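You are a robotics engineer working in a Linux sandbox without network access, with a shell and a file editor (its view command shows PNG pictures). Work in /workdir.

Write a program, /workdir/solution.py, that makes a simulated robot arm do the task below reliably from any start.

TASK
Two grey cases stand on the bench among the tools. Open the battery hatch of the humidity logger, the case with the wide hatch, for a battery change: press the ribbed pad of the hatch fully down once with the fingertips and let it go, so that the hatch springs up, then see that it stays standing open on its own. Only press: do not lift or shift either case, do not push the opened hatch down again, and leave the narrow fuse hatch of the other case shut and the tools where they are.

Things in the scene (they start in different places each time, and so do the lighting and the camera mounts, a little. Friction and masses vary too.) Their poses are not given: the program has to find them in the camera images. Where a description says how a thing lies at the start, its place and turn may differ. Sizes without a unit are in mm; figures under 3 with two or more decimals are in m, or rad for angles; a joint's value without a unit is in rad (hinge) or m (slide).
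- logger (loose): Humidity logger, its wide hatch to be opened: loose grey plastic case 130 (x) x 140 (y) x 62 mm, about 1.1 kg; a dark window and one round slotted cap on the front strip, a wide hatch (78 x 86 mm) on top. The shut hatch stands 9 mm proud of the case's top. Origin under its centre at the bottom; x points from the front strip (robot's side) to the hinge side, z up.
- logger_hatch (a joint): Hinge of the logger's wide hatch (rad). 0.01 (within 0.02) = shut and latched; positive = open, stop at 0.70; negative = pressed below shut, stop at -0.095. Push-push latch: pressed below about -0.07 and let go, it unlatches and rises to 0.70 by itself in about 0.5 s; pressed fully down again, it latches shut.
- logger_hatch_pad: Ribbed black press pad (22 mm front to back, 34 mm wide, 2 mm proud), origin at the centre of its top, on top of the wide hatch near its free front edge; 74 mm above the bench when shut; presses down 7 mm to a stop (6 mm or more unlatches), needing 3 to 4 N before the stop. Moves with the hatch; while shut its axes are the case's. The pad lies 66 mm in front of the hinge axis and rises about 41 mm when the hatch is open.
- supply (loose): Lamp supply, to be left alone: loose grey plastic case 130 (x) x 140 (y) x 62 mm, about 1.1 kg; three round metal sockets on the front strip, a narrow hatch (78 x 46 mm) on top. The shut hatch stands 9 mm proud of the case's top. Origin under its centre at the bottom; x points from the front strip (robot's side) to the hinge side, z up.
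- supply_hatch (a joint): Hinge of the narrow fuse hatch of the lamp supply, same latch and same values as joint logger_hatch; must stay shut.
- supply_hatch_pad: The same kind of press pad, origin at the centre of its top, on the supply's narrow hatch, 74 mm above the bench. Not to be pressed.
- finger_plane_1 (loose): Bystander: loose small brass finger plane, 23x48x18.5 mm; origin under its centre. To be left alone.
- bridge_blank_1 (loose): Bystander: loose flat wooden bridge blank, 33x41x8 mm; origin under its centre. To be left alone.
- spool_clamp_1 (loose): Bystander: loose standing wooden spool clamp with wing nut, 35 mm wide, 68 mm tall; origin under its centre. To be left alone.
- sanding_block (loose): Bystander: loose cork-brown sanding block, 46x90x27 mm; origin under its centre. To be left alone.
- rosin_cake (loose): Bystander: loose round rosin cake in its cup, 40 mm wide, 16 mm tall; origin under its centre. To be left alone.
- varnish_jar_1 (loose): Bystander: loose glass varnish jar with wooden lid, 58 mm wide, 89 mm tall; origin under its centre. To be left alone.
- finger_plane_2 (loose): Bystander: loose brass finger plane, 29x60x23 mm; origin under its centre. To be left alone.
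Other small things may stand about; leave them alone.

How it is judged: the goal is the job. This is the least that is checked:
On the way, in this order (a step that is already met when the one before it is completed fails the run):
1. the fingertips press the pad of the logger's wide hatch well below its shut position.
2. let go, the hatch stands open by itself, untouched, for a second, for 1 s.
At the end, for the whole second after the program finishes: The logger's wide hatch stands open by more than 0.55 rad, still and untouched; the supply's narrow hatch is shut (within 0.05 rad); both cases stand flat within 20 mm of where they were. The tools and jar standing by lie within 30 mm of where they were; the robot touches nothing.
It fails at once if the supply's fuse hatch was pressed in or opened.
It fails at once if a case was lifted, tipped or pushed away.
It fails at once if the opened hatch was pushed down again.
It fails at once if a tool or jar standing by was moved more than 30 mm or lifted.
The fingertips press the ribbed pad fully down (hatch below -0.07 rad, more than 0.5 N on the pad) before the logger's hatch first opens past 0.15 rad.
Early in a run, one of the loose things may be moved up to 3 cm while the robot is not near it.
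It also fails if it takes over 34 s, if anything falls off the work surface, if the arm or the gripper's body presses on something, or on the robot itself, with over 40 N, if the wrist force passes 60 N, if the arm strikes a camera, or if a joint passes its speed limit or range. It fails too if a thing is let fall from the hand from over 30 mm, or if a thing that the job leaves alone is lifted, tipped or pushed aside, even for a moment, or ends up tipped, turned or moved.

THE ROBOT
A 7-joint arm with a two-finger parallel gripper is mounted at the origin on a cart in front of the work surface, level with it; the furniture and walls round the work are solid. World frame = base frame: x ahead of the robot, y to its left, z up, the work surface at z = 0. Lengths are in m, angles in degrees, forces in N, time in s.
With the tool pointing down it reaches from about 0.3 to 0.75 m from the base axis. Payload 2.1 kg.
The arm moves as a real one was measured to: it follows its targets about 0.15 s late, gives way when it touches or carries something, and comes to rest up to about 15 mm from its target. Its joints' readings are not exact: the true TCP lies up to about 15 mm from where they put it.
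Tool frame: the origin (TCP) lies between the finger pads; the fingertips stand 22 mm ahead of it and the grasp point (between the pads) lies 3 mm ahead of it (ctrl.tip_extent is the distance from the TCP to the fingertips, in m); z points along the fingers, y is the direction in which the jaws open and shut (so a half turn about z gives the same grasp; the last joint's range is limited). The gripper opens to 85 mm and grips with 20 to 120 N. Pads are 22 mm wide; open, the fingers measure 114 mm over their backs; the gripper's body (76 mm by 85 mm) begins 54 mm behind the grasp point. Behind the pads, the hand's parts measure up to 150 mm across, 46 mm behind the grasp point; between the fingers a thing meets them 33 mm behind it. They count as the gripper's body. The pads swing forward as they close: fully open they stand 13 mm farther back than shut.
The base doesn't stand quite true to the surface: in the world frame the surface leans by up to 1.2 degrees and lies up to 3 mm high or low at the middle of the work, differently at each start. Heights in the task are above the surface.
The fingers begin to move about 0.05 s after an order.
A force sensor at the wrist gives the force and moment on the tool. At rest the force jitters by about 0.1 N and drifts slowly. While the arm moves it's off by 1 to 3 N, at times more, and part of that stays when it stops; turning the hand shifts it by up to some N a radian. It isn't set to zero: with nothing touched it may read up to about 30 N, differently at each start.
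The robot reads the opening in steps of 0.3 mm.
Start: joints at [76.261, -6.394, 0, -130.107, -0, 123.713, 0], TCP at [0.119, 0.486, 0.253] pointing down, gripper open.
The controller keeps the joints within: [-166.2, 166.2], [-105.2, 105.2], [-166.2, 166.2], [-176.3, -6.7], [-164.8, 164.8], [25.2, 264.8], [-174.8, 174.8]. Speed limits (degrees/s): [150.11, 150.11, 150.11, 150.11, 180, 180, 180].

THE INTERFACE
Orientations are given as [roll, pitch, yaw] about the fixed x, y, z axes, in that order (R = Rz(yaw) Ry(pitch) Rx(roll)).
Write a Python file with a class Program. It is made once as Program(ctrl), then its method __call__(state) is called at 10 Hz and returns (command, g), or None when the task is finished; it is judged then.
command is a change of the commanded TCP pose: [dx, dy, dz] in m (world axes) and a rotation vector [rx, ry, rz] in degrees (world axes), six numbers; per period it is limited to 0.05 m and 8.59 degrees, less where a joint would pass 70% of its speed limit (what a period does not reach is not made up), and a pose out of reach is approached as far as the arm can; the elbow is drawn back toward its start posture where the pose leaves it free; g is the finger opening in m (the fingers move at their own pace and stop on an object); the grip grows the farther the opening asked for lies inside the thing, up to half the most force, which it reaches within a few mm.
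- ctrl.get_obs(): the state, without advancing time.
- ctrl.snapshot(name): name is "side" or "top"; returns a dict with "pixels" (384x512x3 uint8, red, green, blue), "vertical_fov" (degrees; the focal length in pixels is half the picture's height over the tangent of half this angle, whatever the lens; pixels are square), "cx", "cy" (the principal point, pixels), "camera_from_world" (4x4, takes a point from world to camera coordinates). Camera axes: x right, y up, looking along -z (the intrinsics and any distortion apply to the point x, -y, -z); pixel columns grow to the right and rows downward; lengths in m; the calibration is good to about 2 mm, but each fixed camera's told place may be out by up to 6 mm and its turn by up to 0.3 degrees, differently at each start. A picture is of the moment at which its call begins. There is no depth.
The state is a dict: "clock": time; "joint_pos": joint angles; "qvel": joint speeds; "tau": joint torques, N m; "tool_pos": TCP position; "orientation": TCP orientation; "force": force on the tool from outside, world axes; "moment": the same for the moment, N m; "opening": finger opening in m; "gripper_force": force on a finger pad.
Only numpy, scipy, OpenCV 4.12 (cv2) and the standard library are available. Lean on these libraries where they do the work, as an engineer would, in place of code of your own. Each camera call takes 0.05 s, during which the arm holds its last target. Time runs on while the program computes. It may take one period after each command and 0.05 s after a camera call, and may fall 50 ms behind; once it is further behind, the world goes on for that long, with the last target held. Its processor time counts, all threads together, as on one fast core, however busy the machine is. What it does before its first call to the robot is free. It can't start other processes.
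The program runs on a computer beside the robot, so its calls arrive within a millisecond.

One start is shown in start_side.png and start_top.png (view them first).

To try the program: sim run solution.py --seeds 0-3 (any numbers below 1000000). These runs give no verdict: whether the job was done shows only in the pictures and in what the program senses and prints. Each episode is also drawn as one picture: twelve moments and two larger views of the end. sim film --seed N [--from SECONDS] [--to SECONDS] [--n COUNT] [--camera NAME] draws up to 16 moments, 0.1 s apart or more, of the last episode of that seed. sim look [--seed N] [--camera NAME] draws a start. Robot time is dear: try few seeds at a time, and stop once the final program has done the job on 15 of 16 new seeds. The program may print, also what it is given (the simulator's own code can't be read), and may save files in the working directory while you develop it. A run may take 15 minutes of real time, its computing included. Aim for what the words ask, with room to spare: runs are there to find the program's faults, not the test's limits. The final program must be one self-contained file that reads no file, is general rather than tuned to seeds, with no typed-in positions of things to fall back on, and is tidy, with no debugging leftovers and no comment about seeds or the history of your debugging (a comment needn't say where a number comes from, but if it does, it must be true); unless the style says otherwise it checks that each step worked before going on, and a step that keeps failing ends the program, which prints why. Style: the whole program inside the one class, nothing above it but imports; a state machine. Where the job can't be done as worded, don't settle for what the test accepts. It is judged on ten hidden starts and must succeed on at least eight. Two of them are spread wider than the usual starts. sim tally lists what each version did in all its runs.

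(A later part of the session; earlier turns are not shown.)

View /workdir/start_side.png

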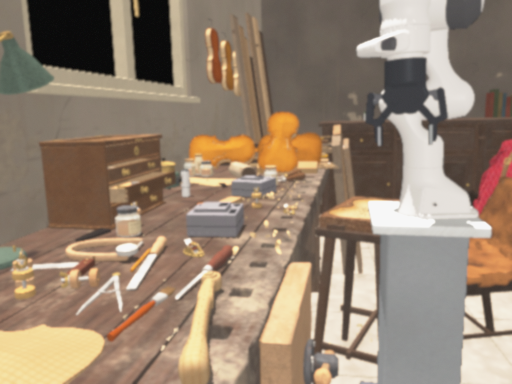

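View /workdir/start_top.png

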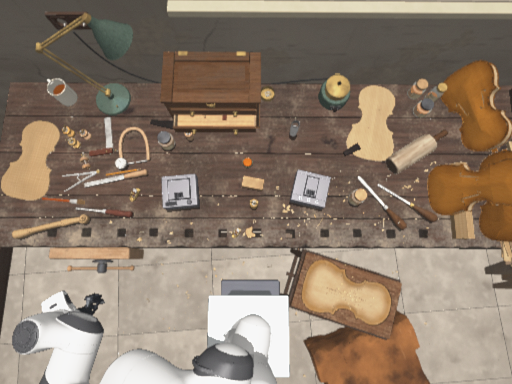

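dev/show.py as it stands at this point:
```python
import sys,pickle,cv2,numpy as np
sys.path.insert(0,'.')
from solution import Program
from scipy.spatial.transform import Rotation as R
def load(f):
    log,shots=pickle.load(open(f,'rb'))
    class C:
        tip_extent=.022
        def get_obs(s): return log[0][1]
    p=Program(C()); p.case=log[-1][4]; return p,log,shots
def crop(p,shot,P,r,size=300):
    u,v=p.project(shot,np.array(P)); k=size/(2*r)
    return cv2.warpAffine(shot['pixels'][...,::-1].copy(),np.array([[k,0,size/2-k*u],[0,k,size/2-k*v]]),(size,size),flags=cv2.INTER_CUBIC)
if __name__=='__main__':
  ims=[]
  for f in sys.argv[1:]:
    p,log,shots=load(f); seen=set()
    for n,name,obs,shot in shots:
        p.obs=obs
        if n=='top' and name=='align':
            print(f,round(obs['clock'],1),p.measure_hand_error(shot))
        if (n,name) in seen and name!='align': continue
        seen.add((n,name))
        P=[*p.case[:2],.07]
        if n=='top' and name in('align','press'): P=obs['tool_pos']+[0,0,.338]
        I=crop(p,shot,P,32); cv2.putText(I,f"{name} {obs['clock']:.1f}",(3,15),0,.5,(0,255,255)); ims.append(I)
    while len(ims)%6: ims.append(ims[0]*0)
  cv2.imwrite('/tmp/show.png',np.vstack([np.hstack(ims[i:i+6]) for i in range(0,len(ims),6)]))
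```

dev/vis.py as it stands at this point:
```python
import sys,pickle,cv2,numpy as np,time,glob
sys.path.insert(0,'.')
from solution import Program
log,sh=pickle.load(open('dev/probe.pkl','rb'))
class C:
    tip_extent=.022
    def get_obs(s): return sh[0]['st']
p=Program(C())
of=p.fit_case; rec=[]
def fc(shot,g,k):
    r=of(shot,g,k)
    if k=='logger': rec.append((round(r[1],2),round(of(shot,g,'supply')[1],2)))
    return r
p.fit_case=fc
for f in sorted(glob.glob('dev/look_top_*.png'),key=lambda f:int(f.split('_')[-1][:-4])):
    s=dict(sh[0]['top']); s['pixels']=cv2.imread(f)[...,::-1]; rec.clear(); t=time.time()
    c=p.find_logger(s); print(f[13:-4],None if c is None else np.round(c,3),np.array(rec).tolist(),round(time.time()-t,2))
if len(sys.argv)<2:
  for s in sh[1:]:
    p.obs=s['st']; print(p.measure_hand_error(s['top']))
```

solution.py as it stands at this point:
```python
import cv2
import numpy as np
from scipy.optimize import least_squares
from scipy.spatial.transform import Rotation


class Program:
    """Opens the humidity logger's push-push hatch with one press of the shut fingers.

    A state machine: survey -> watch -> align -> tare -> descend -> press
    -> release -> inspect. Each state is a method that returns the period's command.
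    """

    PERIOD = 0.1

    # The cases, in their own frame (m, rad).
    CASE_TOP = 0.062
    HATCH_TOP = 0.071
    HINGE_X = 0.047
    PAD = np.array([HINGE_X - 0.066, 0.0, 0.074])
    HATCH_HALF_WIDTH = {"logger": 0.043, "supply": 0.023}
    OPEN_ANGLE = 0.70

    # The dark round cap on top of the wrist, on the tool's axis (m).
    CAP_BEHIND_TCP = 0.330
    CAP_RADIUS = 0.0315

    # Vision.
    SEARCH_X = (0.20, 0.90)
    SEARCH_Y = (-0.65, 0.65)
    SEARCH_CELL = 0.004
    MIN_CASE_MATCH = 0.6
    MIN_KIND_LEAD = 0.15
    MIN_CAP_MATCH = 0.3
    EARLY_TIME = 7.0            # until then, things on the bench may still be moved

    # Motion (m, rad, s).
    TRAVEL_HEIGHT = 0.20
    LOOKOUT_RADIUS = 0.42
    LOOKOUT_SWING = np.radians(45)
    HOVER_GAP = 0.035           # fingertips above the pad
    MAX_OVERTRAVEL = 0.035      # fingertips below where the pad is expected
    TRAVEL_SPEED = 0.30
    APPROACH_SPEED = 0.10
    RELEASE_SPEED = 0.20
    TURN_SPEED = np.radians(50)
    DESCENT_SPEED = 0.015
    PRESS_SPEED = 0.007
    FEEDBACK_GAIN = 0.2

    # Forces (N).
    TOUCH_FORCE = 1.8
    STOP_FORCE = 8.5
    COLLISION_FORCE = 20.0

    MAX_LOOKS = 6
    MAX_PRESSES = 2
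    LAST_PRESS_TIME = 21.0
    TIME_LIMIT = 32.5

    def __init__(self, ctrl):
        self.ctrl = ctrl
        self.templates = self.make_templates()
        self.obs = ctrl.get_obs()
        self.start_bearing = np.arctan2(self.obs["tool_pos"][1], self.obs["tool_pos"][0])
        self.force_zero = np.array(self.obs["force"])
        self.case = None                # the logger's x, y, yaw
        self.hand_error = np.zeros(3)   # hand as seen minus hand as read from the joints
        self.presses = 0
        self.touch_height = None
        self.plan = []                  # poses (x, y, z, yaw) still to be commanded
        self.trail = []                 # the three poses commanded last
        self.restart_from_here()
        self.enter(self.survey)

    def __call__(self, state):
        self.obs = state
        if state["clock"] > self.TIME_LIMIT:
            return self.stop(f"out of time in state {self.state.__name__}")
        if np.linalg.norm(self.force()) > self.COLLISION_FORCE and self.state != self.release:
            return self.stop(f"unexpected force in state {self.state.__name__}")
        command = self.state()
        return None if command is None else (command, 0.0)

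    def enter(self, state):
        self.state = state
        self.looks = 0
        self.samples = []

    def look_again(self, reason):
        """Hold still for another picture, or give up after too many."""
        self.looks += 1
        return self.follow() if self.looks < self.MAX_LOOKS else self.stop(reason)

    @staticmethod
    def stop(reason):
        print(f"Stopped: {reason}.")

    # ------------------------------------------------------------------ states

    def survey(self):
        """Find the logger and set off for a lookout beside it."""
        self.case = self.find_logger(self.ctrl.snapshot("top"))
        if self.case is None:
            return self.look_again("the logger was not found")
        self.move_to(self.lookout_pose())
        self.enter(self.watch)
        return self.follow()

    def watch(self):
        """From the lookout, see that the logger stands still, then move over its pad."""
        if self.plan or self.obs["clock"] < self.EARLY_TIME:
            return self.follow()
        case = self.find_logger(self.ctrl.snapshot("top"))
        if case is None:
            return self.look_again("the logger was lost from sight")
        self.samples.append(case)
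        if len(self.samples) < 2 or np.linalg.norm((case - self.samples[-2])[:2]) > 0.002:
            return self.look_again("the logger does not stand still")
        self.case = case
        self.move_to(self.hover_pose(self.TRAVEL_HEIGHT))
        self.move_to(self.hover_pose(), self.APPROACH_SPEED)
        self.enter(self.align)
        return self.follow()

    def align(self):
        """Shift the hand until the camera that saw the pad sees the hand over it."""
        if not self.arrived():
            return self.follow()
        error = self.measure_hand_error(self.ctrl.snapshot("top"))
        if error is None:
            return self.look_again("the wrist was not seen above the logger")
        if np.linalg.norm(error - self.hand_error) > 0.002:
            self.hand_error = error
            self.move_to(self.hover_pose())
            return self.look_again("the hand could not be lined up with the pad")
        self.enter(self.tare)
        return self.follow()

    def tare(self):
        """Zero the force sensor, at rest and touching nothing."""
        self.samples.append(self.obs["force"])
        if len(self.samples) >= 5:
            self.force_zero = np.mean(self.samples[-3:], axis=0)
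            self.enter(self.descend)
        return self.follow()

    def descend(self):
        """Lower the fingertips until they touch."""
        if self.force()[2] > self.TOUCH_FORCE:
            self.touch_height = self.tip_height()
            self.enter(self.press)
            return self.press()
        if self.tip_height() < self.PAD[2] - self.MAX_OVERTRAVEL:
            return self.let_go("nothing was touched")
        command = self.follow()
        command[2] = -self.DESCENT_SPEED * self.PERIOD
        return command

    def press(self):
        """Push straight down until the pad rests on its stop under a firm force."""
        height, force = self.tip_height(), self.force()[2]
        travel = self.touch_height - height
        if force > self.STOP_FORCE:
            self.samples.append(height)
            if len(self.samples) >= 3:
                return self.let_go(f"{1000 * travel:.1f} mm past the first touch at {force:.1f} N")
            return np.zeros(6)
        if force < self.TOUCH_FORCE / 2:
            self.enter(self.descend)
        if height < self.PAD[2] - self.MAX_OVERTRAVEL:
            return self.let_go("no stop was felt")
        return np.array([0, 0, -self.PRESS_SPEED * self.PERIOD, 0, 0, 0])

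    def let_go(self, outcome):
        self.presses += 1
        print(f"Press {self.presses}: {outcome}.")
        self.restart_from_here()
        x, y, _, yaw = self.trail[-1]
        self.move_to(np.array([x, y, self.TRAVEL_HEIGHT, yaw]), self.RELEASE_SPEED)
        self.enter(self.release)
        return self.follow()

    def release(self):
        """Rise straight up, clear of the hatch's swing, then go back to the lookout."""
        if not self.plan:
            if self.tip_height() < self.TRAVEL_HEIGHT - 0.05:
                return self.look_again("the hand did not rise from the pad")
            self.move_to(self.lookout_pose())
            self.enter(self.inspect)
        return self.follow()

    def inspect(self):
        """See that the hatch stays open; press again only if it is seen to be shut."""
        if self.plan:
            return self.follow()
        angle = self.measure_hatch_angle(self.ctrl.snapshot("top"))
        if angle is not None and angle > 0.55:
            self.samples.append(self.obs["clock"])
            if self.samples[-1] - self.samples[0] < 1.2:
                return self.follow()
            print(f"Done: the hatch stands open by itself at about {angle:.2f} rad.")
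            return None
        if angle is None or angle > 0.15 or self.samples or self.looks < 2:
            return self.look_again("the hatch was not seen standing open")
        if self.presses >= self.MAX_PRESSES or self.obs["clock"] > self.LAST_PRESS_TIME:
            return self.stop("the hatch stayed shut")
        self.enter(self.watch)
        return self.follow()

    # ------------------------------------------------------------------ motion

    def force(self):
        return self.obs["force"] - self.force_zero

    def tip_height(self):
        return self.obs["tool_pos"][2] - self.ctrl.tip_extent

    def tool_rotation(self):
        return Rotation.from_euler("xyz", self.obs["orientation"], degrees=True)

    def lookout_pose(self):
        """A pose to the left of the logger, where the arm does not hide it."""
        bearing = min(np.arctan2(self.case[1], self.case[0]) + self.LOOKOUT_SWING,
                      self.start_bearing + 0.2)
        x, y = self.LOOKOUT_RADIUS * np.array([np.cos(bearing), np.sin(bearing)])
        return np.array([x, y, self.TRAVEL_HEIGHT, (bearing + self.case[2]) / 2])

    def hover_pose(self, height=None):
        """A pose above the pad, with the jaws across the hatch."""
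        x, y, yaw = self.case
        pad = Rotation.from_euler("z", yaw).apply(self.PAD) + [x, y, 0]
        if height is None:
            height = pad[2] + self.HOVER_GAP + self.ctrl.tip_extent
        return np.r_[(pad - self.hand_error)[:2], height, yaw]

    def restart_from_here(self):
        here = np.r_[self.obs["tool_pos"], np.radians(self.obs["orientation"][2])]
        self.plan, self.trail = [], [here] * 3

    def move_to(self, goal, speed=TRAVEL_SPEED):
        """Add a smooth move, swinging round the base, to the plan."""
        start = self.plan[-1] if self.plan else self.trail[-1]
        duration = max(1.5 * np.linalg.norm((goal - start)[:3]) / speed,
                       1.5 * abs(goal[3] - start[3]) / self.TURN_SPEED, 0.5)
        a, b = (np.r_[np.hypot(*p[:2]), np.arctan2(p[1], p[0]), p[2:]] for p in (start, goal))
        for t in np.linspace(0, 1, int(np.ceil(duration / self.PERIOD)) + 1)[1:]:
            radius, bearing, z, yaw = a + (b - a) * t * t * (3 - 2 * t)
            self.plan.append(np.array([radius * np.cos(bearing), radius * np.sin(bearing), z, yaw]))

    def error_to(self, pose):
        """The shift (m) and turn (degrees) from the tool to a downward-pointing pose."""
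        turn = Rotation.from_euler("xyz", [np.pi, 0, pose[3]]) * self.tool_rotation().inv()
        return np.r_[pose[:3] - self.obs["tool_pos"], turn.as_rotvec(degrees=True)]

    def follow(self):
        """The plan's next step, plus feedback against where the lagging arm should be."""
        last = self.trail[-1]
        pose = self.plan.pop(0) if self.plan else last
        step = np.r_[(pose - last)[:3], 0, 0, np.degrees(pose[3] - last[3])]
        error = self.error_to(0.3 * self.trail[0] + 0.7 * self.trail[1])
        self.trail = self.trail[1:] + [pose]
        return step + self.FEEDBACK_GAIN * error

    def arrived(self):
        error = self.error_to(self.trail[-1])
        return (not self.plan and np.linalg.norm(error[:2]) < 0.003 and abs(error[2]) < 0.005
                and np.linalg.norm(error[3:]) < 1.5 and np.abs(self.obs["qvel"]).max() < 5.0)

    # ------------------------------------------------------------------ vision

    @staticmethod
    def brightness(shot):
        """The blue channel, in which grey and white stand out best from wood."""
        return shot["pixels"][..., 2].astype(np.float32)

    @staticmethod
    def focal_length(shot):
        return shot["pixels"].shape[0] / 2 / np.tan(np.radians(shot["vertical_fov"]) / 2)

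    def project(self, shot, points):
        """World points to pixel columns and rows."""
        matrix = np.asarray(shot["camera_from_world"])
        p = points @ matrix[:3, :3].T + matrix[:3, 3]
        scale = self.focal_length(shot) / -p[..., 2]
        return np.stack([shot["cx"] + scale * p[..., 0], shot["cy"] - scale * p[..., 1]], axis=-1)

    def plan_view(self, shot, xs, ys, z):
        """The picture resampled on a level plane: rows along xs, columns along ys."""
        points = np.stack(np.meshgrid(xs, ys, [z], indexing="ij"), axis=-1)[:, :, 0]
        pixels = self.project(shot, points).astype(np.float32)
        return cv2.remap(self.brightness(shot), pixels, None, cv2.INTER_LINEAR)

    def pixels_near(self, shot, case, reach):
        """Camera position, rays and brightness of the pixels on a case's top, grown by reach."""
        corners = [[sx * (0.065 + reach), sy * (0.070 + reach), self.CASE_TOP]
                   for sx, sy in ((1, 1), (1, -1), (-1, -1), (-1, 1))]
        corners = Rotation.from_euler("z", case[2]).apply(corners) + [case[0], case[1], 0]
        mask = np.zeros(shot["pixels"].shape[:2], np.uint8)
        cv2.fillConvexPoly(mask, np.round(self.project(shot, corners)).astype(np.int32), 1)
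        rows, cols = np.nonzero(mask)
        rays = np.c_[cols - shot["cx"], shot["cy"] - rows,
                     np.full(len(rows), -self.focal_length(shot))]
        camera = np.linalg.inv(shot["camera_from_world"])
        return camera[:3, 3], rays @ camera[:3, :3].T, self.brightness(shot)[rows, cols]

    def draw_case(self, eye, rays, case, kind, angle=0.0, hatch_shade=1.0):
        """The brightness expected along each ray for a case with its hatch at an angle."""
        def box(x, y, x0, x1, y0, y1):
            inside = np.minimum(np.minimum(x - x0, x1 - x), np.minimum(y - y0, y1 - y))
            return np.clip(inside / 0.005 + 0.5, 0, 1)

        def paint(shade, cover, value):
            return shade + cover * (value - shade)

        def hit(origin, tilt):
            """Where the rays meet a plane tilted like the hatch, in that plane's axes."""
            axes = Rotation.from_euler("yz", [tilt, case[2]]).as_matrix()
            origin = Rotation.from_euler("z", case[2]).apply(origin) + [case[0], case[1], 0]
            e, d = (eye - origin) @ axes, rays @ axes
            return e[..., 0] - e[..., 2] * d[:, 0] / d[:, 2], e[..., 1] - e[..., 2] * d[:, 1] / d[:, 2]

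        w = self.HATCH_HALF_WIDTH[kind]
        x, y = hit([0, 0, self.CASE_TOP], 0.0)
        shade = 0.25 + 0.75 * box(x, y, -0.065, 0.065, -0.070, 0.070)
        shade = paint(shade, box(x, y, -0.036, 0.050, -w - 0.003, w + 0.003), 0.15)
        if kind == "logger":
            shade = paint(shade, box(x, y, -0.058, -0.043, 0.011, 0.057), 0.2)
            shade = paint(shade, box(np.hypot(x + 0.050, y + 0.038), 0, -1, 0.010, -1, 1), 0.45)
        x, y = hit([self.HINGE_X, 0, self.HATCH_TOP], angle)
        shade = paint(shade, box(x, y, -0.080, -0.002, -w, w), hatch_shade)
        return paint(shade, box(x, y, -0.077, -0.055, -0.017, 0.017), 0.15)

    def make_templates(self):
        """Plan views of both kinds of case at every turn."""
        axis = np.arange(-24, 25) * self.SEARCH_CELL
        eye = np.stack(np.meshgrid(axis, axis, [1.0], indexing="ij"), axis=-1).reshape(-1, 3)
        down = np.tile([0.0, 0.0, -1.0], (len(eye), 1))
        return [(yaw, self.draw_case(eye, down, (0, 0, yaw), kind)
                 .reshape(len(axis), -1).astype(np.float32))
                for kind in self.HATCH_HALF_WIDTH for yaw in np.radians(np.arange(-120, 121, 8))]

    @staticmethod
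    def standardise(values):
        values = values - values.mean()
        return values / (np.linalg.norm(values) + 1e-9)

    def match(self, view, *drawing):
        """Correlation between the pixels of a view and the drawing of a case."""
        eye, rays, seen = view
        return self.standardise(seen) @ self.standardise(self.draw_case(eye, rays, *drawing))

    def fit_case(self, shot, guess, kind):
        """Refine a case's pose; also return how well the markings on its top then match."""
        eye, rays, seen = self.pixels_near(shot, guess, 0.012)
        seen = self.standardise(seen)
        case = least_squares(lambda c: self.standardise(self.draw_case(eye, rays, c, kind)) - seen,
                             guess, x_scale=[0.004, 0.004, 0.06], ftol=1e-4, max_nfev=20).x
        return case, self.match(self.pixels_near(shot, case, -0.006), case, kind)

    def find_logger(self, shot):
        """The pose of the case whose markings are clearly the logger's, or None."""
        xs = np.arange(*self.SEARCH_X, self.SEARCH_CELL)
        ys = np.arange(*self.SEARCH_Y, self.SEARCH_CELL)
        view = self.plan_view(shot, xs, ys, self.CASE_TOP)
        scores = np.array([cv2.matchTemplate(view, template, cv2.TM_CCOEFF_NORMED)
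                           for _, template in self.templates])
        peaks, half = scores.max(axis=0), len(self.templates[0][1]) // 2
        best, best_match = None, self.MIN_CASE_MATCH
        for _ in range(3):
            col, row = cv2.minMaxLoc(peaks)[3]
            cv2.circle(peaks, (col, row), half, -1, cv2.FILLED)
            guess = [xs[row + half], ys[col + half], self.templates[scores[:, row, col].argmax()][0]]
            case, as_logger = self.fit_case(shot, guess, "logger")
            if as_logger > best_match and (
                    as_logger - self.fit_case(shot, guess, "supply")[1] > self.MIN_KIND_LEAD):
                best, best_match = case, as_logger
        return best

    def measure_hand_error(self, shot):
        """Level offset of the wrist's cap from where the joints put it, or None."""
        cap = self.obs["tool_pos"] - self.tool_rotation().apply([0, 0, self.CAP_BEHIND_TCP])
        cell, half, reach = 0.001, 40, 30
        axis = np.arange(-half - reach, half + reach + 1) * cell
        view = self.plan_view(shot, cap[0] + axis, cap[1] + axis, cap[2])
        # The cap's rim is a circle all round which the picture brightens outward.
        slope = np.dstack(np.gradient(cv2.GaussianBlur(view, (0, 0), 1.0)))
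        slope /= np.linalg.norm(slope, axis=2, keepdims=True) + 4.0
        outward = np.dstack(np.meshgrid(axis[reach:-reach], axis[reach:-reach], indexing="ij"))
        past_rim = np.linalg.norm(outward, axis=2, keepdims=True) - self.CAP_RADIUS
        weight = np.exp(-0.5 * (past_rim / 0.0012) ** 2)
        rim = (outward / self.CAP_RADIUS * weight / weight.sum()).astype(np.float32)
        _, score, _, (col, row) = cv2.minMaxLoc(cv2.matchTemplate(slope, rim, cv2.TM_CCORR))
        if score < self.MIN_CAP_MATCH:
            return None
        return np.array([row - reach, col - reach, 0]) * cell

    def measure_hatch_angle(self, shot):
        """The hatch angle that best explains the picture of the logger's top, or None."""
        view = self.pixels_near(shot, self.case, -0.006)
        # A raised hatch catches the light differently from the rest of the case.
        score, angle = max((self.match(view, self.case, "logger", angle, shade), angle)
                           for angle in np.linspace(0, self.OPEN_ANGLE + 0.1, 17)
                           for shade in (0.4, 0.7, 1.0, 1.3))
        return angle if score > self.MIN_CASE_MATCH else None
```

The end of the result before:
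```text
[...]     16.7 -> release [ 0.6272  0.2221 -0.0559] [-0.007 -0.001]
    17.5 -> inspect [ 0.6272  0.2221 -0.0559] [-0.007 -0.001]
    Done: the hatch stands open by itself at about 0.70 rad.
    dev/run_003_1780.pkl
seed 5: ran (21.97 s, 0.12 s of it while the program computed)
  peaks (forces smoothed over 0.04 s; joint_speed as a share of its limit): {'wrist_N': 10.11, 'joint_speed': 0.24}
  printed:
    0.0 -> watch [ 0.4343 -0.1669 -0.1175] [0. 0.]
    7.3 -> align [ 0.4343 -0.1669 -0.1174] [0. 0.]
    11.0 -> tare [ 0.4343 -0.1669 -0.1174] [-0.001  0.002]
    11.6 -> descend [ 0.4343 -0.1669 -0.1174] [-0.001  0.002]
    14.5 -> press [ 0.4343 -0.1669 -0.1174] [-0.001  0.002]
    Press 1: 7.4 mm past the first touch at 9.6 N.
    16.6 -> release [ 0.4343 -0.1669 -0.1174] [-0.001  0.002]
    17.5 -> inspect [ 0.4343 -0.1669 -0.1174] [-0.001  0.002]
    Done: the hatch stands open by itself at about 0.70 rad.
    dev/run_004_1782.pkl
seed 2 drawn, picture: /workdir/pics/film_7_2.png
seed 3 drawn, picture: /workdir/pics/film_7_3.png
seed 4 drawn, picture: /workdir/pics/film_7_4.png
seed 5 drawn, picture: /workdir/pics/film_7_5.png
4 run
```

```bash
cd /workdir; cat > dev/eval.py <<'E'
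import sys,glob,pickle,cv2,numpy as np
sys.path.insert(0,'dev')
from show import *
np.set_printoptions(suppress=True,linewidth=200)
rows=[]
for f in sys.argv[1:]:
    p,log,shots=load(f)
    get=lambda n,name:[(o,s) for a,b,o,s in shots if a==n and b==name]
    first=shots[0][3]; last=get('top','inspect')
    if not last: print(f,'no inspect'); continue
    last=last[-1][1]
    touch=[st['tool_pos'][2] for n,st,*_ in log if n=='press'][0]
    hov=min(st['tool_pos'][2] for n,st,*_ in log if n in('align','tare'))
    pr=[(st,F) for n,st,c,F,*_ in log if n=='press']; st,F=pr[-1]
    v=p.pixels_near(last,p.case,-.006)
    sc=lambda a:max(p.match(v,p.case,'logger',a,s) for s in (.4,.7,1,1.3))
    v0=p.pixels_near(get('top','watch')[-1][1],p.case,-.006)
    from scipy.optimize import least_squares
    e,r,seen=p.pixels_near(last,p.case,.012); seen=p.standardise(seen)
    def shift(shot,a):
        e,r,seen=p.pixels_near(shot,p.case,.012); x,y=0,0
        return least_squares(lambda c:p.standardise(p.draw_case(e,r,c[:3],'logger',a,c[3]))-p.standardise(seen),[*p.case,.8],x_scale=[.004,.004,.06,.3]).x[:3]
    moved=(shift(last,.7)-p.case)*[1e3,1e3,57.3]
    p.obs=get('top','press')[0][0]; he=p.measure_hand_error(get('top','press')[0][1])
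    off=None if he is None else R.from_euler('z',-p.case[2]).apply(st['tool_pos']+he-np.r_[p.case[:2],0])[:2]-p.PAD[:2]
    print(f[4:11],'touch z %.0f clear %.0f'%((touch-.022)*1e3,(hov-touch)*1e3),'F',F.round(1),'tip-pad',None if off is None else (off*1e3).round(1),'open/shut match %.2f %.2f'%(sc(.7),sc(0)),'ang',p.measure_hatch_angle(last),'before',p.measure_hatch_angle(get('top','watch')[-1][1]),'case moved',moved.round(1),'survey->watch',((log[0][4]-p.case)*1e3).round(0)[:2])
    P=R.from_euler('z',p.case[2]).apply(p.PAD)+[*p.case[:2],0]
    ims=[crop(p,get('side',k)[i][1],P,20,200) for k,i in (('watch',0),('press',0),('inspect',-1))]
    for I in ims[:2]:
        for x in range(20,200,20): cv2.line(I,(x,0),(x,200),(0,255,0),1) if x==100 else None
    ims.append(crop(p,last,P,30,200))
    sl=np.s_[125:255,115:385]
    t=[s for o,s in get('top','watch')]
    d=lambda a,b:cv2.resize(cv2.convertScaleAbs(cv2.absdiff(a['pixels'][sl],b['pixels'][sl]),alpha=3),(370,200))
    ims+=[d(first,t[0]),d(t[0],t[-1]),d(t[-1],last)]
    row=np.hstack(ims); cv2.putText(row,f[4:11],(2,14),0,.5,(0,255,255)); rows.append(row)
for i in range(0,len(rows),8): cv2.imwrite(f'/tmp/eval{i//8}.png',np.vstack(rows[i:i+8]))
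E
python3 dev/eval.py dev/run_00[1-5]*
```

View /tmp/eval0.png

```text
run_001 touch z 78 clear 8 F [-2.2  0.7  9.2] tip-pad [-0.5 -2.2] open/shut match 0.88 0.72 ang 0.7 before 0.0 case moved [0.2 0.3 0.1] survey->watch [0. 0.]
run_002 touch z 73 clear 33 F [-2.5  1.   9.9] tip-pad [-1.4 -0.4] open/shut match 0.89 0.82 ang 0.6499999999999999 before 0.0 case moved [0.3 0.2 0.2] survey->watch [0. 0.]
run_003 touch z 79 clear 28 F [-3.1 -0.7  9.2] tip-pad [-0.4  0.4] open/shut match 0.92 0.79 ang 0.7 before 0.0 case moved [ 0.2 -0.2  0.2] survey->watch [0. 0.]
run_004 touch z 73 clear 33 F [-3.5  1.1  9.6] tip-pad [-1.4 -1. ] open/shut match 0.89 0.84 ang 0.7 before 0.0 case moved [0.3 0.2 0.1] survey->watch [-0. -0.]
run_005 touch z 81 clear 26 F [-3.1 -1.2  9.2] tip-pad [-0.2 -0.2] open/shut match 0.81 0.70 ang 0.6499999999999999 before 0.0 case moved [ 0.2 -0.  -0.2] survey->watch [-0. -0.]
```

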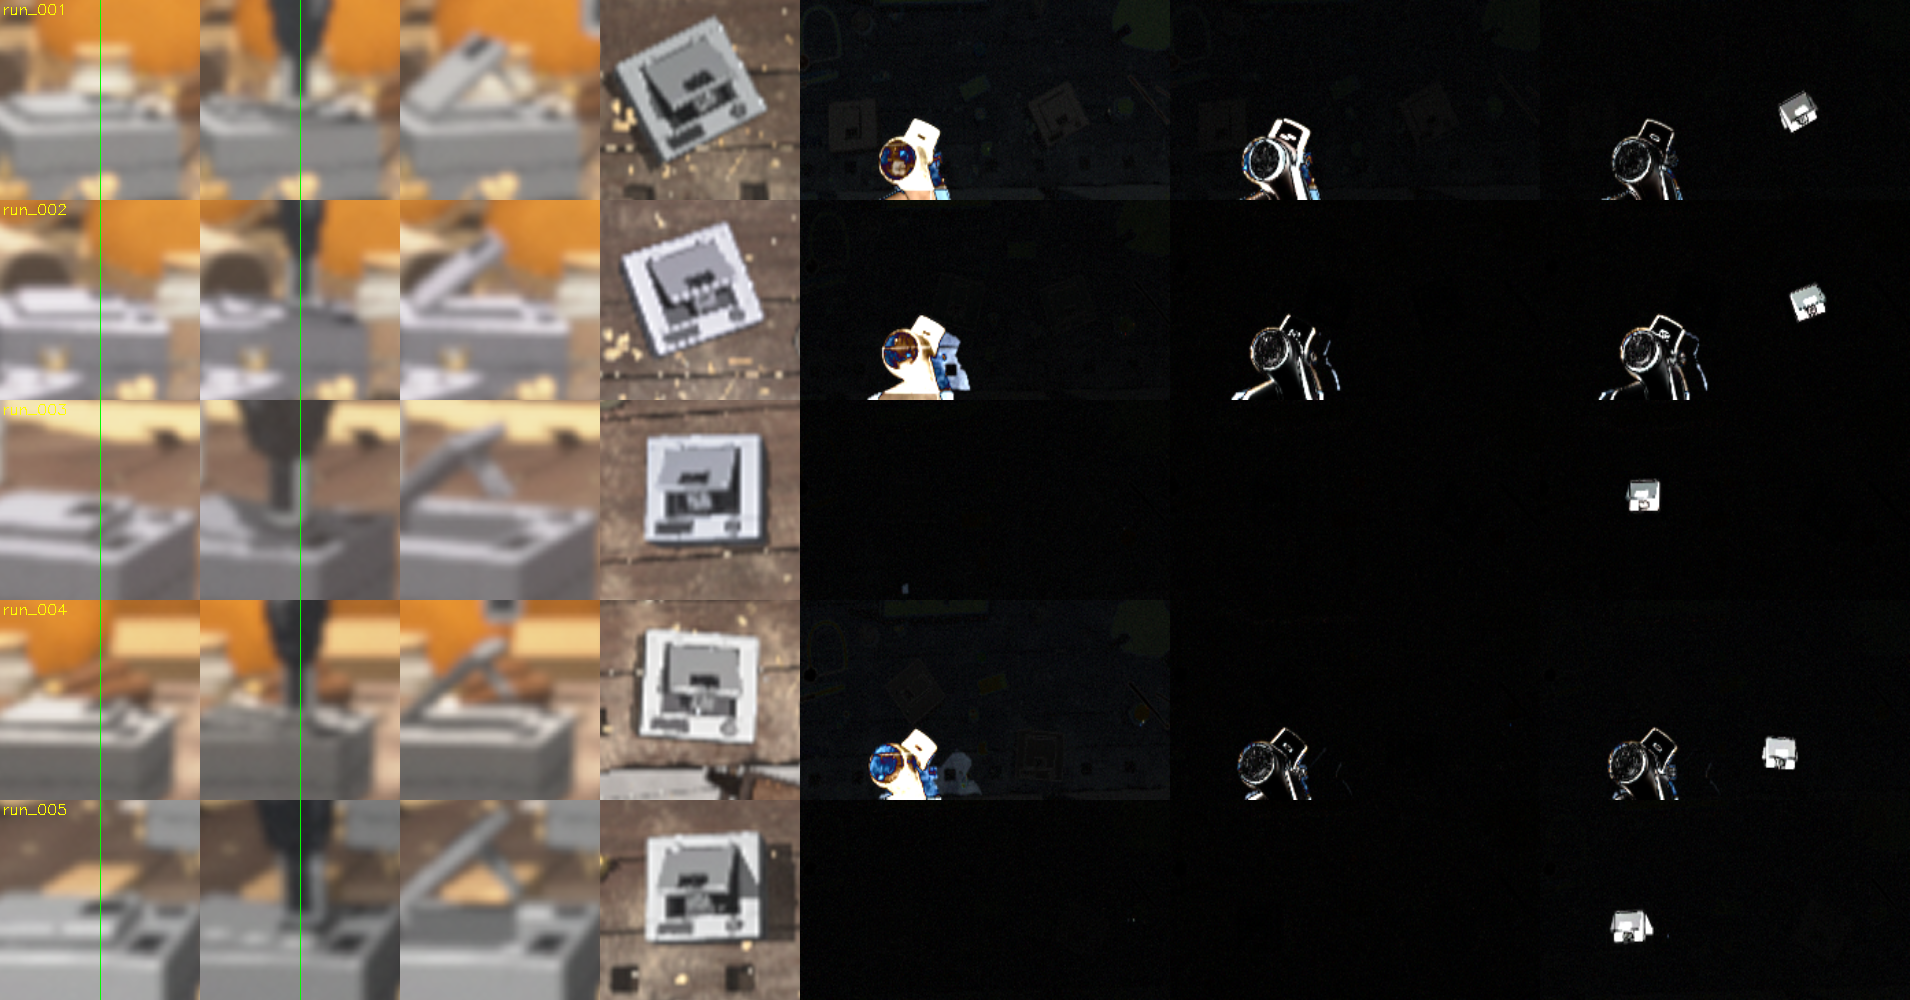

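```bash
cd /workdir; python3 - <<'E'
s=open('solution.py').read()
def rep(a,b):
    global s
    assert s.count(a)==1,a
    s=s.replace(a,b)
rep("kind, angle=0.0, hatch_shade=1.0):\n        \"\"\"The brightness expected along each ray for a case with its hatch at an angle.\"\"\"",
"""kind, angle=0.0, shading=0.0):
        \"\"\"The brightness expected along each ray for a case with its hatch at an angle.

        shading says how much brighter the hatch gets as it tilts.
        \"\"\"""")
rep("-w, w), hatch_shade)","-w, w), 1.0 + shading * np.sin(angle))")
rep('''        # A raised hatch catches the light differently from the rest of the case.
''','')
rep('angle, shade), angle)','angle, shading), angle)')
rep("for shade in (0.4, 0.7, 1.0, 1.3)","for shading in (-0.9, -0.45, 0.0, 0.45)")
rep("        return np.array([0, 0, -self.PRESS_SPEED * self.PERIOD, 0, 0, 0])",
"        return np.r_[self.SIDEWAYS_GIVE * self.force()[:2], -self.PRESS_SPEED * self.PERIOD, 0, 0, 0]")
rep('"""Push straight down until the pad rests on its stop under a firm force."""','"""Push down until the pad rests firmly on its stop, yielding to sideways force."""')
rep("    FEEDBACK_GAIN = 0.2\n","    FEEDBACK_GAIN = 0.2\n    SIDEWAYS_GIVE = 0.0002      # per period and newton\n")
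rep("DESCENT_SPEED = 0.015","DESCENT_SPEED = 0.018")
rep("PRESS_SPEED = 0.007","PRESS_SPEED = 0.008")
rep("TIME_LIMIT = 32.5","TIME_LIMIT = 33.3")
open('solution.py','w').write(s)
s=open('dev/eval.py').read()
s=s.replace("(.4,.7,1,1.3)","(-.9,-.45,0,.45)").replace("[*p.case,.8]","[*p.case,-.4]").replace("%(sc(.7),sc(0))","%(sc(.7),max(sc(0),sc(.15)))")
open('dev/eval.py','w').write(s)
E
cat solution.py dev/rec_tail.py > dev/rec.py; for s in 9 11 18 20; do sim run dev/rec.py --seeds $s; done;  python3 dev/eval.py dev/run_00[1-5]* >/tmp/o; cat /tmp/o; python3 dev/eval.py dev/run_00[6-9]*
```

View /tmp/eval0.png

```text
seed 9: ran (22.81 s, 0.06 s of it while the program computed)
  peaks (forces smoothed over 0.04 s; joint_speed as a share of its limit): {'wrist_N': 9.45, 'joint_speed': 0.26}
  printed:
    0.0 -> watch [ 0.6768 -0.1103  0.5974] [0. 0.]
    7.2 -> align [ 0.6768 -0.1103  0.5974] [0. 0.]
    11.8 -> tare [ 0.6768 -0.1103  0.5974] [0.004 0.004]
    12.4 -> descend [ 0.6768 -0.1103  0.5974] [0.004 0.004]
    14.7 -> press [ 0.6768 -0.1103  0.5974] [0.004 0.004]
    Press 1: 6.7 mm past the first touch at 9.3 N.
    16.7 -> release [ 0.6768 -0.1103  0.5974] [0.004 0.004]
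    17.6 -> inspect [ 0.6768 -0.1103  0.5974] [0.004 0.004]
    Done: the hatch stands open by itself at about 0.70 rad.
    dev/run_006_1887.pkl
seed 9 drawn, picture: /workdir/pics/film_8_9.png
1 run
seed 11: ran (21.52 s, 0.12 s of it while the program computed)
  peaks (forces smoothed over 0.04 s; joint_speed as a share of its limit): {'wrist_N': 10.13, 'joint_speed': 0.23}
  printed:
    0.0 -> watch [ 0.5306  0.113  -1.055 ] [0. 0.]
    7.3 -> align [ 0.5306  0.113  -1.0551] [0. 0.]
    11.3 -> tare [ 0.5306  0.113  -1.0551] [-0.01  -0.001]
    11.9 -> descend [ 0.5306  0.113  -1.0551] [-0.01  -0.001]
    14.2 -> press [ 0.5306  0.113  -1.0551] [-0.01  -0.001]
    Press 1: 7.5 mm past the first touch at 10.1 N.
    16.1 -> release [ 0.5306  0.113  -1.0551] [-0.01  -0.001]
    17.0 -> inspect [ 0.5306  0.113  -1.0551] [-0.01  -0.001]
    Done: the hatch stands open by itself at about 0.70 rad.
    dev/run_007_1906.pkl
seed 11 drawn, picture: /workdir/pics/film_9_11.png
1 run
seed 18: ran (22.07 s, 0.17 s of it while the program computed)
  peaks (forces smoothed over 0.04 s; joint_speed as a share of its limit): {'wrist_N': 10.09, 'joint_speed': 0.23}
  printed:
    0.0 -> watch [ 0.5459 -0.3168 -0.9399] [0. 0.]
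    7.3 -> align [ 0.5459 -0.3168 -0.94  ] [0. 0.]
    11.5 -> tare [ 0.5459 -0.3168 -0.94  ] [-0.001  0.009]
    12.1 -> descend [ 0.5459 -0.3168 -0.94  ] [-0.001  0.009]
    14.2 -> press [ 0.5459 -0.3168 -0.94  ] [-0.001  0.009]
    Press 1: 7.7 mm past the first touch at 10.0 N.
    16.3 -> release [ 0.5459 -0.3168 -0.94  ] [-0.001  0.009]
    17.1 -> inspect [ 0.5459 -0.3168 -0.94  ] [-0.001  0.009]
    Done: the hatch stands open by itself at about 0.65 rad.
    dev/run_008_1925.pkl
seed 18 drawn, picture: /workdir/pics/film_10_18.png
1 run
seed 20: ran (21.7 s, 0.1 s of it while the program computed)
  peaks (forces smoothed over 0.04 s; joint_speed as a share of its limit): {'wrist_N': 10.46, 'joint_speed': 0.21}
  printed:
    0.0 -> watch [ 0.4511 -0.3122  0.0216] [0. 0.]
    7.2 -> align [ 0.4511 -0.3122  0.0216] [0. 0.]
    11.4 -> tare [ 0.4511 -0.3122  0.0216] [-0.001 -0.003]
    12.1 -> descend [ 0.4511 -0.3122  0.0216] [-0.001 -0.003]
    14.2 -> press [ 0.4511 -0.3122  0.0216] [-0.001 -0.003]
    Press 1: 7.1 mm past the first touch at 10.4 N.
    16.1 -> release [ 0.4511 -0.3122  0.0216] [-0.001 -0.003]
    16.9 -> inspect [ 0.4511 -0.3122  0.0216] [-0.001 -0.003]
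    Done: the hatch stands open by itself at about 0.65 rad.
    dev/run_009_1944.pkl
seed 20 drawn, picture: /workdir/pics/film_11_20.png
1 run
run_001 touch z 78 clear 8 F [-2.2  0.7  9.2] tip-pad [-0.5 -2.2] open/shut match 0.88 0.59 ang 0.7 before 0.0 case moved [0.2 0.3 0.1] survey->watch [0. 0.]
run_002 touch z 73 clear 33 F [-2.5  1.   9.9] tip-pad [-1.4 -0.4] open/shut match 0.89 0.59 ang 0.6499999999999999 before 0.0 case moved [0.3 0.2 0.2] survey->watch [0. 0.]
run_003 touch z 79 clear 28 F [-3.1 -0.7  9.2] tip-pad [-0.4  0.4] open/shut match 0.92 0.63 ang 0.7 before 0.0 case moved [ 0.2 -0.2  0.2] survey->watch [0. 0.]
run_004 touch z 73 clear 33 F [-3.5  1.1  9.6] tip-pad [-1.4 -1. ] open/shut match 0.89 0.56 ang 0.7 before 0.0 case moved [0.3 0.2 0.1] survey->watch [-0. -0.]
run_005 touch z 81 clear 26 F [-3.1 -1.2  9.2] tip-pad [-0.2 -0.2] open/shut match 0.81 0.52 ang 0.6499999999999999 before 0.0 case moved [ 0.2 -0.  -0.2] survey->watch [-0. -0.]
run_006 touch z 76 clear 30 F [-2.3  0.4  9.3] tip-pad [-1.4 -0.3] open/shut match 0.93 0.64 ang 0.7 before 0.0 case moved [ 0.   0.3 -0. ] survey->watch [0. 0.]
run_007 touch z 73 clear 34 F [-1.8 -0.4 10.1] tip-pad [0.  1.9] open/shut match 0.81 0.53 ang 0.7 before 0.049999999999999996 case moved [ 0.2 -0.2 -0.1] survey->watch [0. 0.]
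run_008 touch z 78 clear 29 F [-1.8  1.4 10. ] tip-pad [-0.   0.2] open/shut match 0.85 0.57 ang 0.6499999999999999 before 0.0 case moved [ 0.1 -0.2  0.1] survey->watch [ 0. -0.]
run_009 touch z 79 clear 27 F [-2.3  1.4 10.4] tip-pad [-1.5  0.6] open/shut match 0.75 0.51 ang 0.6499999999999999 before 0.0 case moved [-0.3 -0.1  0.3] survey->watch [ 0. -0.]
```

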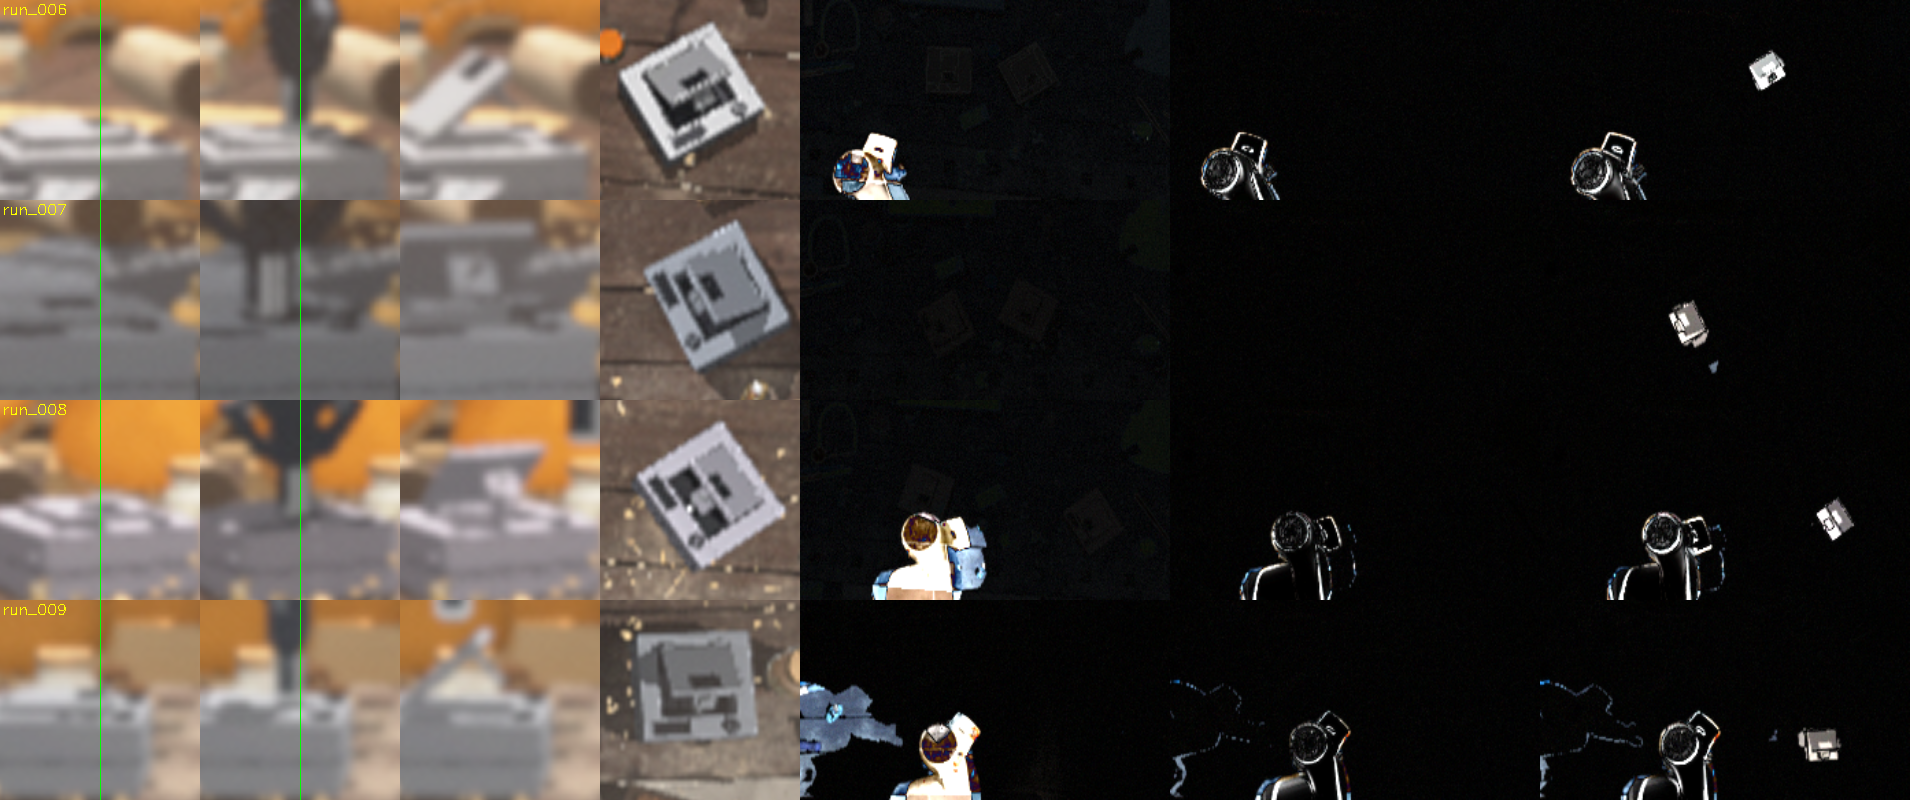

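```bash
cd /workdir; cat > dev/shadow.py <<'E'
import sys,glob
sys.path.insert(0,'dev')
from show import *
rng=np.random.default_rng(0)
for f in sorted(glob.glob('dev/run_00[1-9]*')):
    p,log,shots=load(f)
    w=[s for a,b,o,s in shots if a=='top' and b=='watch'][-1]; e=[s for a,b,o,s in shots if a=='top' and b=='inspect'][-1]
    u,v=p.project(w,np.r_[p.case[:2],.06]); V,U=np.mgrid[:384,:512]; out=[]
    for k in range(8):
        a=rng.uniform(0,6.3); m=np.clip((U-u)*np.cos(a)+(V-v)*np.sin(a)+rng.uniform(-8,8),0,1)
        sh=lambda s:dict(s,pixels=(s['pixels']*(1-.45*m[...,None])).astype('u1'))
        c=p.find_logger(sh(w)); ang=p.measure_hatch_angle(sh(e))
        out.append(('X' if c is None else '%.1f'%(1e3*np.linalg.norm((c-p.case)[:2])))+'/'+('X' if ang is None else '%.2f'%ang))
    print(f[4:11],*out)
E
python3 dev/shadow.py
python3 - <<'E'
s=open('/workdir/solution.py').read().replace("        if force > self.STOP_FORCE:","        if self.presses==0 and travel>0.002: return self.let_go('FORCED short press')\n        if force > self.STOP_FORCE:")
open('/workdir/dev/retry.py','w').write(s)
E
sim run dev/retry.py --seeds 7
```

```text
run_001 X/0.65 0.6/0.70 X/0.65 X/0.70 X/0.65 1.0/0.70 0.9/0.70 X/0.65
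run_002 X/0.65 1.1/0.70 X/0.70 X/0.80 X/X X/0.65 X/0.80 X/0.80
run_003 0.8/0.70 X/0.70 X/0.65 X/0.70 X/0.65 X/0.70 X/0.70 0.5/0.75
run_004 X/0.65 X/0.70 X/0.70 0.8/0.70 X/0.70 0.8/0.70 0.8/0.70 X/0.70
run_005 1.3/0.75 X/0.70 0.7/0.65 X/0.70 X/0.65 X/0.70 X/0.65 X/X
run_006 X/0.70 X/0.65 X/0.70 X/0.70 1.0/0.75 X/0.65 X/0.70 X/0.65
run_007 X/X X/0.80 0.6/0.70 X/0.65 X/X X/0.70 X/X 1.5/0.70
run_008 1.1/0.65 X/0.65 0.8/0.65 1.1/0.65 1.0/0.65 X/0.70 1.1/0.70 X/0.65
run_009 1.1/X X/X X/X 1.2/0.70 X/X X/X X/X X/X
seed 7: ran (30.81 s, 0.21 s of it while the program computed)
  peaks (forces smoothed over 0.04 s; joint_speed as a share of its limit): {'wrist_N': 10.09, 'joint_speed': 0.21}
  printed:
    Press 1: FORCED short press.
    Press 2: 6.2 mm past the first touch at 9.6 N.
    Done: the hatch stands open by itself at about 0.65 rad.
seed 7 drawn, picture: /workdir/pics/film_12_7.png
1 run
```

```bash
cd /workdir; python3 - <<'E'
s=open('solution.py').read()
def rep(a,b):
    global s
    assert s.count(a)==1,a
    s=s.replace(a,b)
rep('''"""Camera position, rays and brightness of the pixels on a case's top, grown by reach."""''',
'''"""Camera position, rays, brightness and mask of the pixels on a case's top.

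        The top's outline is grown by reach on every side.
        """''')
rep('''        return camera[:3, 3], rays @ camera[:3, :3].T, self.brightness(shot)[rows, cols]''',
'''        mask = mask[rows.min():rows.max() + 1, cols.min():cols.max() + 1] > 0
        return camera[:3, 3], rays @ camera[:3, :3].T, self.brightness(shot)[rows, cols], mask''')
a=s.index("    def match(self"); b=s.index("    def fit_case")
s=s[:a]+'''    def markings(self, values, mask):
        """Brightness relative to the surroundings: keeps dark markings, drops broad shadows."""
        image = np.zeros(np.add(mask.shape, 20), np.float32)
        image[10:-10, 10:-10][mask] = values
        lit = cv2.morphologyEx(image, cv2.MORPH_CLOSE, np.ones((9, 9), np.uint8))
        return self.standardise(values / (lit[10:-10, 10:-10][mask] + 1e-6))

    def match(self, view, *drawing):
        """Correlation between the markings in a view and those in the drawing of a case."""
        eye, rays, seen, mask = view
        return self.markings(seen, mask) @ self.markings(self.draw_case(eye, rays, *drawing), mask)

'''+s[b:]
rep("eye, rays, seen = self.pixels_near(shot, guess","eye, rays, seen, _ = self.pixels_near(shot, guess")
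rep("MIN_CASE_MATCH = 0.6","MIN_CASE_MATCH = 0.55")
open('solution.py','w').write(s)
s=open('dev/eval.py').read().replace("e,r,seen=","e,r,seen,_=")
open('dev/eval.py','w').write(s)
E
python3 dev/shadow.py; python3 dev/vis.py x; python3 dev/eval.py dev/run_00[1-9]* | cut -d' ' -f1,10-
```

```text
run_001 1.2/0.70 0.6/0.70 1.1/0.70 1.0/0.70 1.0/0.70 1.0/0.70 0.9/0.70 1.2/0.70
run_002 0.6/0.70 1.1/0.70 1.0/0.70 0.6/0.70 1.0/0.65 0.8/0.70 0.6/0.70 1.2/0.70
run_003 0.8/0.70 0.2/0.70 0.4/0.70 0.6/0.70 0.4/0.70 0.4/0.70 0.6/0.70 0.5/0.70
run_004 0.8/0.70 0.9/0.70 0.7/0.70 0.8/0.70 0.7/0.70 0.8/0.75 0.8/0.75 0.6/0.70
run_005 1.3/0.65 1.3/0.70 0.7/0.70 0.6/0.70 0.9/0.70 0.4/0.70 0.8/0.70 1.3/0.70
run_006 1.2/0.70 0.6/0.70 0.7/0.70 0.8/0.70 1.0/0.70 0.7/0.70 0.9/0.70 0.8/0.70
run_007 1.1/0.70 0.5/0.70 0.6/0.70 0.8/0.70 1.1/0.70 0.9/0.70 1.0/0.70 1.5/0.70
run_008 1.1/0.70 1.1/0.70 0.8/0.65 1.1/0.65 1.0/0.65 0.8/0.65 1.1/0.65 0.9/0.65
run_009 1.1/0.65 1.2/0.70 X/0.70 1.2/0.65 X/0.65 1.2/0.65 X/0.65 1.4/0.65
0 [ 0.593  0.065 -0.413] [[0.52, 0.94], [0.93, 0.52], [0.17, 0.08]] 0.13
1 [ 0.526 -0.225  0.445] [[0.94, 0.48], [0.48, 0.94], [0.09, 0.16]] 0.14
2 [0.495 0.273 0.021] [[0.51, 0.94], [0.86, 0.42], [0.12, 0.17]] 0.13
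3 [ 0.549 -0.254  0.309] [[0.48, 0.91], [0.92, 0.48], [0.2, 0.14]] 0.13
4 [ 0.575  0.228 -0.002] [[0.93, 0.47], [0.56, 0.96], [0.13, 0.21]] 0.13
5 [ 0.418 -0.168 -0.1  ] [[0.48, 0.93], [0.85, 0.48], [0.06, 0.07]] 0.14
6 [ 0.647  0.094 -0.532] [[0.5, 0.92], [0.91, 0.51], [0.12, 0.13]] 0.13
7 [ 0.527 -0.14   0.027] [[0.51, 0.93], [0.91, 0.52], [0.15, 0.15]] 0.14
8 [0.451 0.29  0.58 ] [[0.53, 0.93], [0.91, 0.52], [0.04, 0.06]] 0.14
9 [ 0.638 -0.139  0.495] [[0.56, 0.93], [0.88, 0.5], [0.12, 0.19]] 0.15
10 [ 0.619  0.171 -0.31 ] [[0.51, 0.92], [0.9, 0.49], [0.15, 0.08]] 0.13
11 [ 0.506  0.107 -1.094] [[0.92, 0.49], [0.52, 0.92], [0.12, 0.12]] 0.12
12 [ 0.573 -0.157 -0.01 ] [[0.48, 0.93], [0.85, 0.51], [0.04, 0.13]] 0.15
13 [ 0.592 -0.265 -0.004] [[0.92, 0.46], [0.47, 0.94], [0.12, 0.12]] 0.13
14 [ 0.552 -0.215  0.343] [[0.52, 0.93], [0.92, 0.48], [0.16, 0.07]] 0.13
15 [ 0.558  0.147 -0.469] [[0.45, 0.92], [0.94, 0.5], [0.07, 0.13]] 0.12
16 [ 0.456 -0.195 -0.175] [[0.53, 0.91], [0.89, 0.52], [0.11, 0.15]] 0.14
17 [ 0.506  0.115 -0.424] [[0.49, 0.93], [0.94, 0.51], [0.14, 0.12]] 0.13
18 [ 0.505 -0.327 -1.011] [[0.5, 0.92], [0.9, 0.52], [0.05, 0.07]] 0.14
19 [ 0.503 -0.179 -0.456] [[0.49, 0.9], [0.88, 0.52], [0.1, 0.03]] 0.13
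20 [ 0.436 -0.29   0.023] [[0.52, 0.9], [0.88, 0.42], [0.19, 0.16]] 0.13
21 [0.479 0.277 0.04 ] [[0.5, 0.91], [0.89, 0.5], [0.13, 0.15]] 0.13
22 [ 0.516 -0.146  0.118] [[0.87, 0.49], [0.5, 0.93], [0.02, 0.16]] 0.13
23 [ 0.56   0.228 -0.053] [[0.47, 0.89], [0.89, 0.43], [0.1, 0.08]] 0.13
run_001 0.7  9.2] tip-pad [-0.5 -2.2] open/shut match 0.86 0.49 ang 0.7 before 0.0 case moved [0.2 0.3 0.1] survey->watch [0. 0.]
run_002 1.   9.9] tip-pad [-1.4 -0.4] open/shut match 0.88 0.52 ang 0.7 before 0.0 case moved [0.3 0.2 0.2] survey->watch [0. 0.]
run_003  9.2] tip-pad [-0.4  0.4] open/shut match 0.89 0.46 ang 0.7 before 0.0 case moved [ 0.2 -0.2  0.2] survey->watch [0. 0.]
run_004 1.1  9.6] tip-pad [-1.4 -1. ] open/shut match 0.85 0.49 ang 0.7499999999999999 before 0.0 case moved [0.3 0.2 0.1] survey->watch [-0. -0.]
run_005  9.2] tip-pad [-0.2 -0.2] open/shut match 0.79 0.41 ang 0.7 before 0.0 case moved [ 0.2 -0.  -0.2] survey->watch [-0. -0.]
run_006 0.4  9.3] tip-pad [-1.4 -0.3] open/shut match 0.90 0.55 ang 0.7 before 0.0 case moved [ 0.   0.3 -0. ] survey->watch [0. 0.]
run_007 10.1] tip-pad [0.  1.9] open/shut match 0.87 0.49 ang 0.7 before 0.0 case moved [ 0.2 -0.2 -0.1] survey->watch [0. 0.]
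run_008 1.4 10. ] tip-pad [-0.   0.2] open/shut match 0.82 0.46 ang 0.6499999999999999 before 0.0 case moved [ 0.1 -0.2  0.1] survey->watch [ 0. -0.]
run_009 1.4 10.4] tip-pad [-1.5  0.6] open/shut match 0.80 0.47 ang 0.6499999999999999 before 0.0 case moved [-0.3 -0.1  0.3] survey->watch [ 0. -0.]
```

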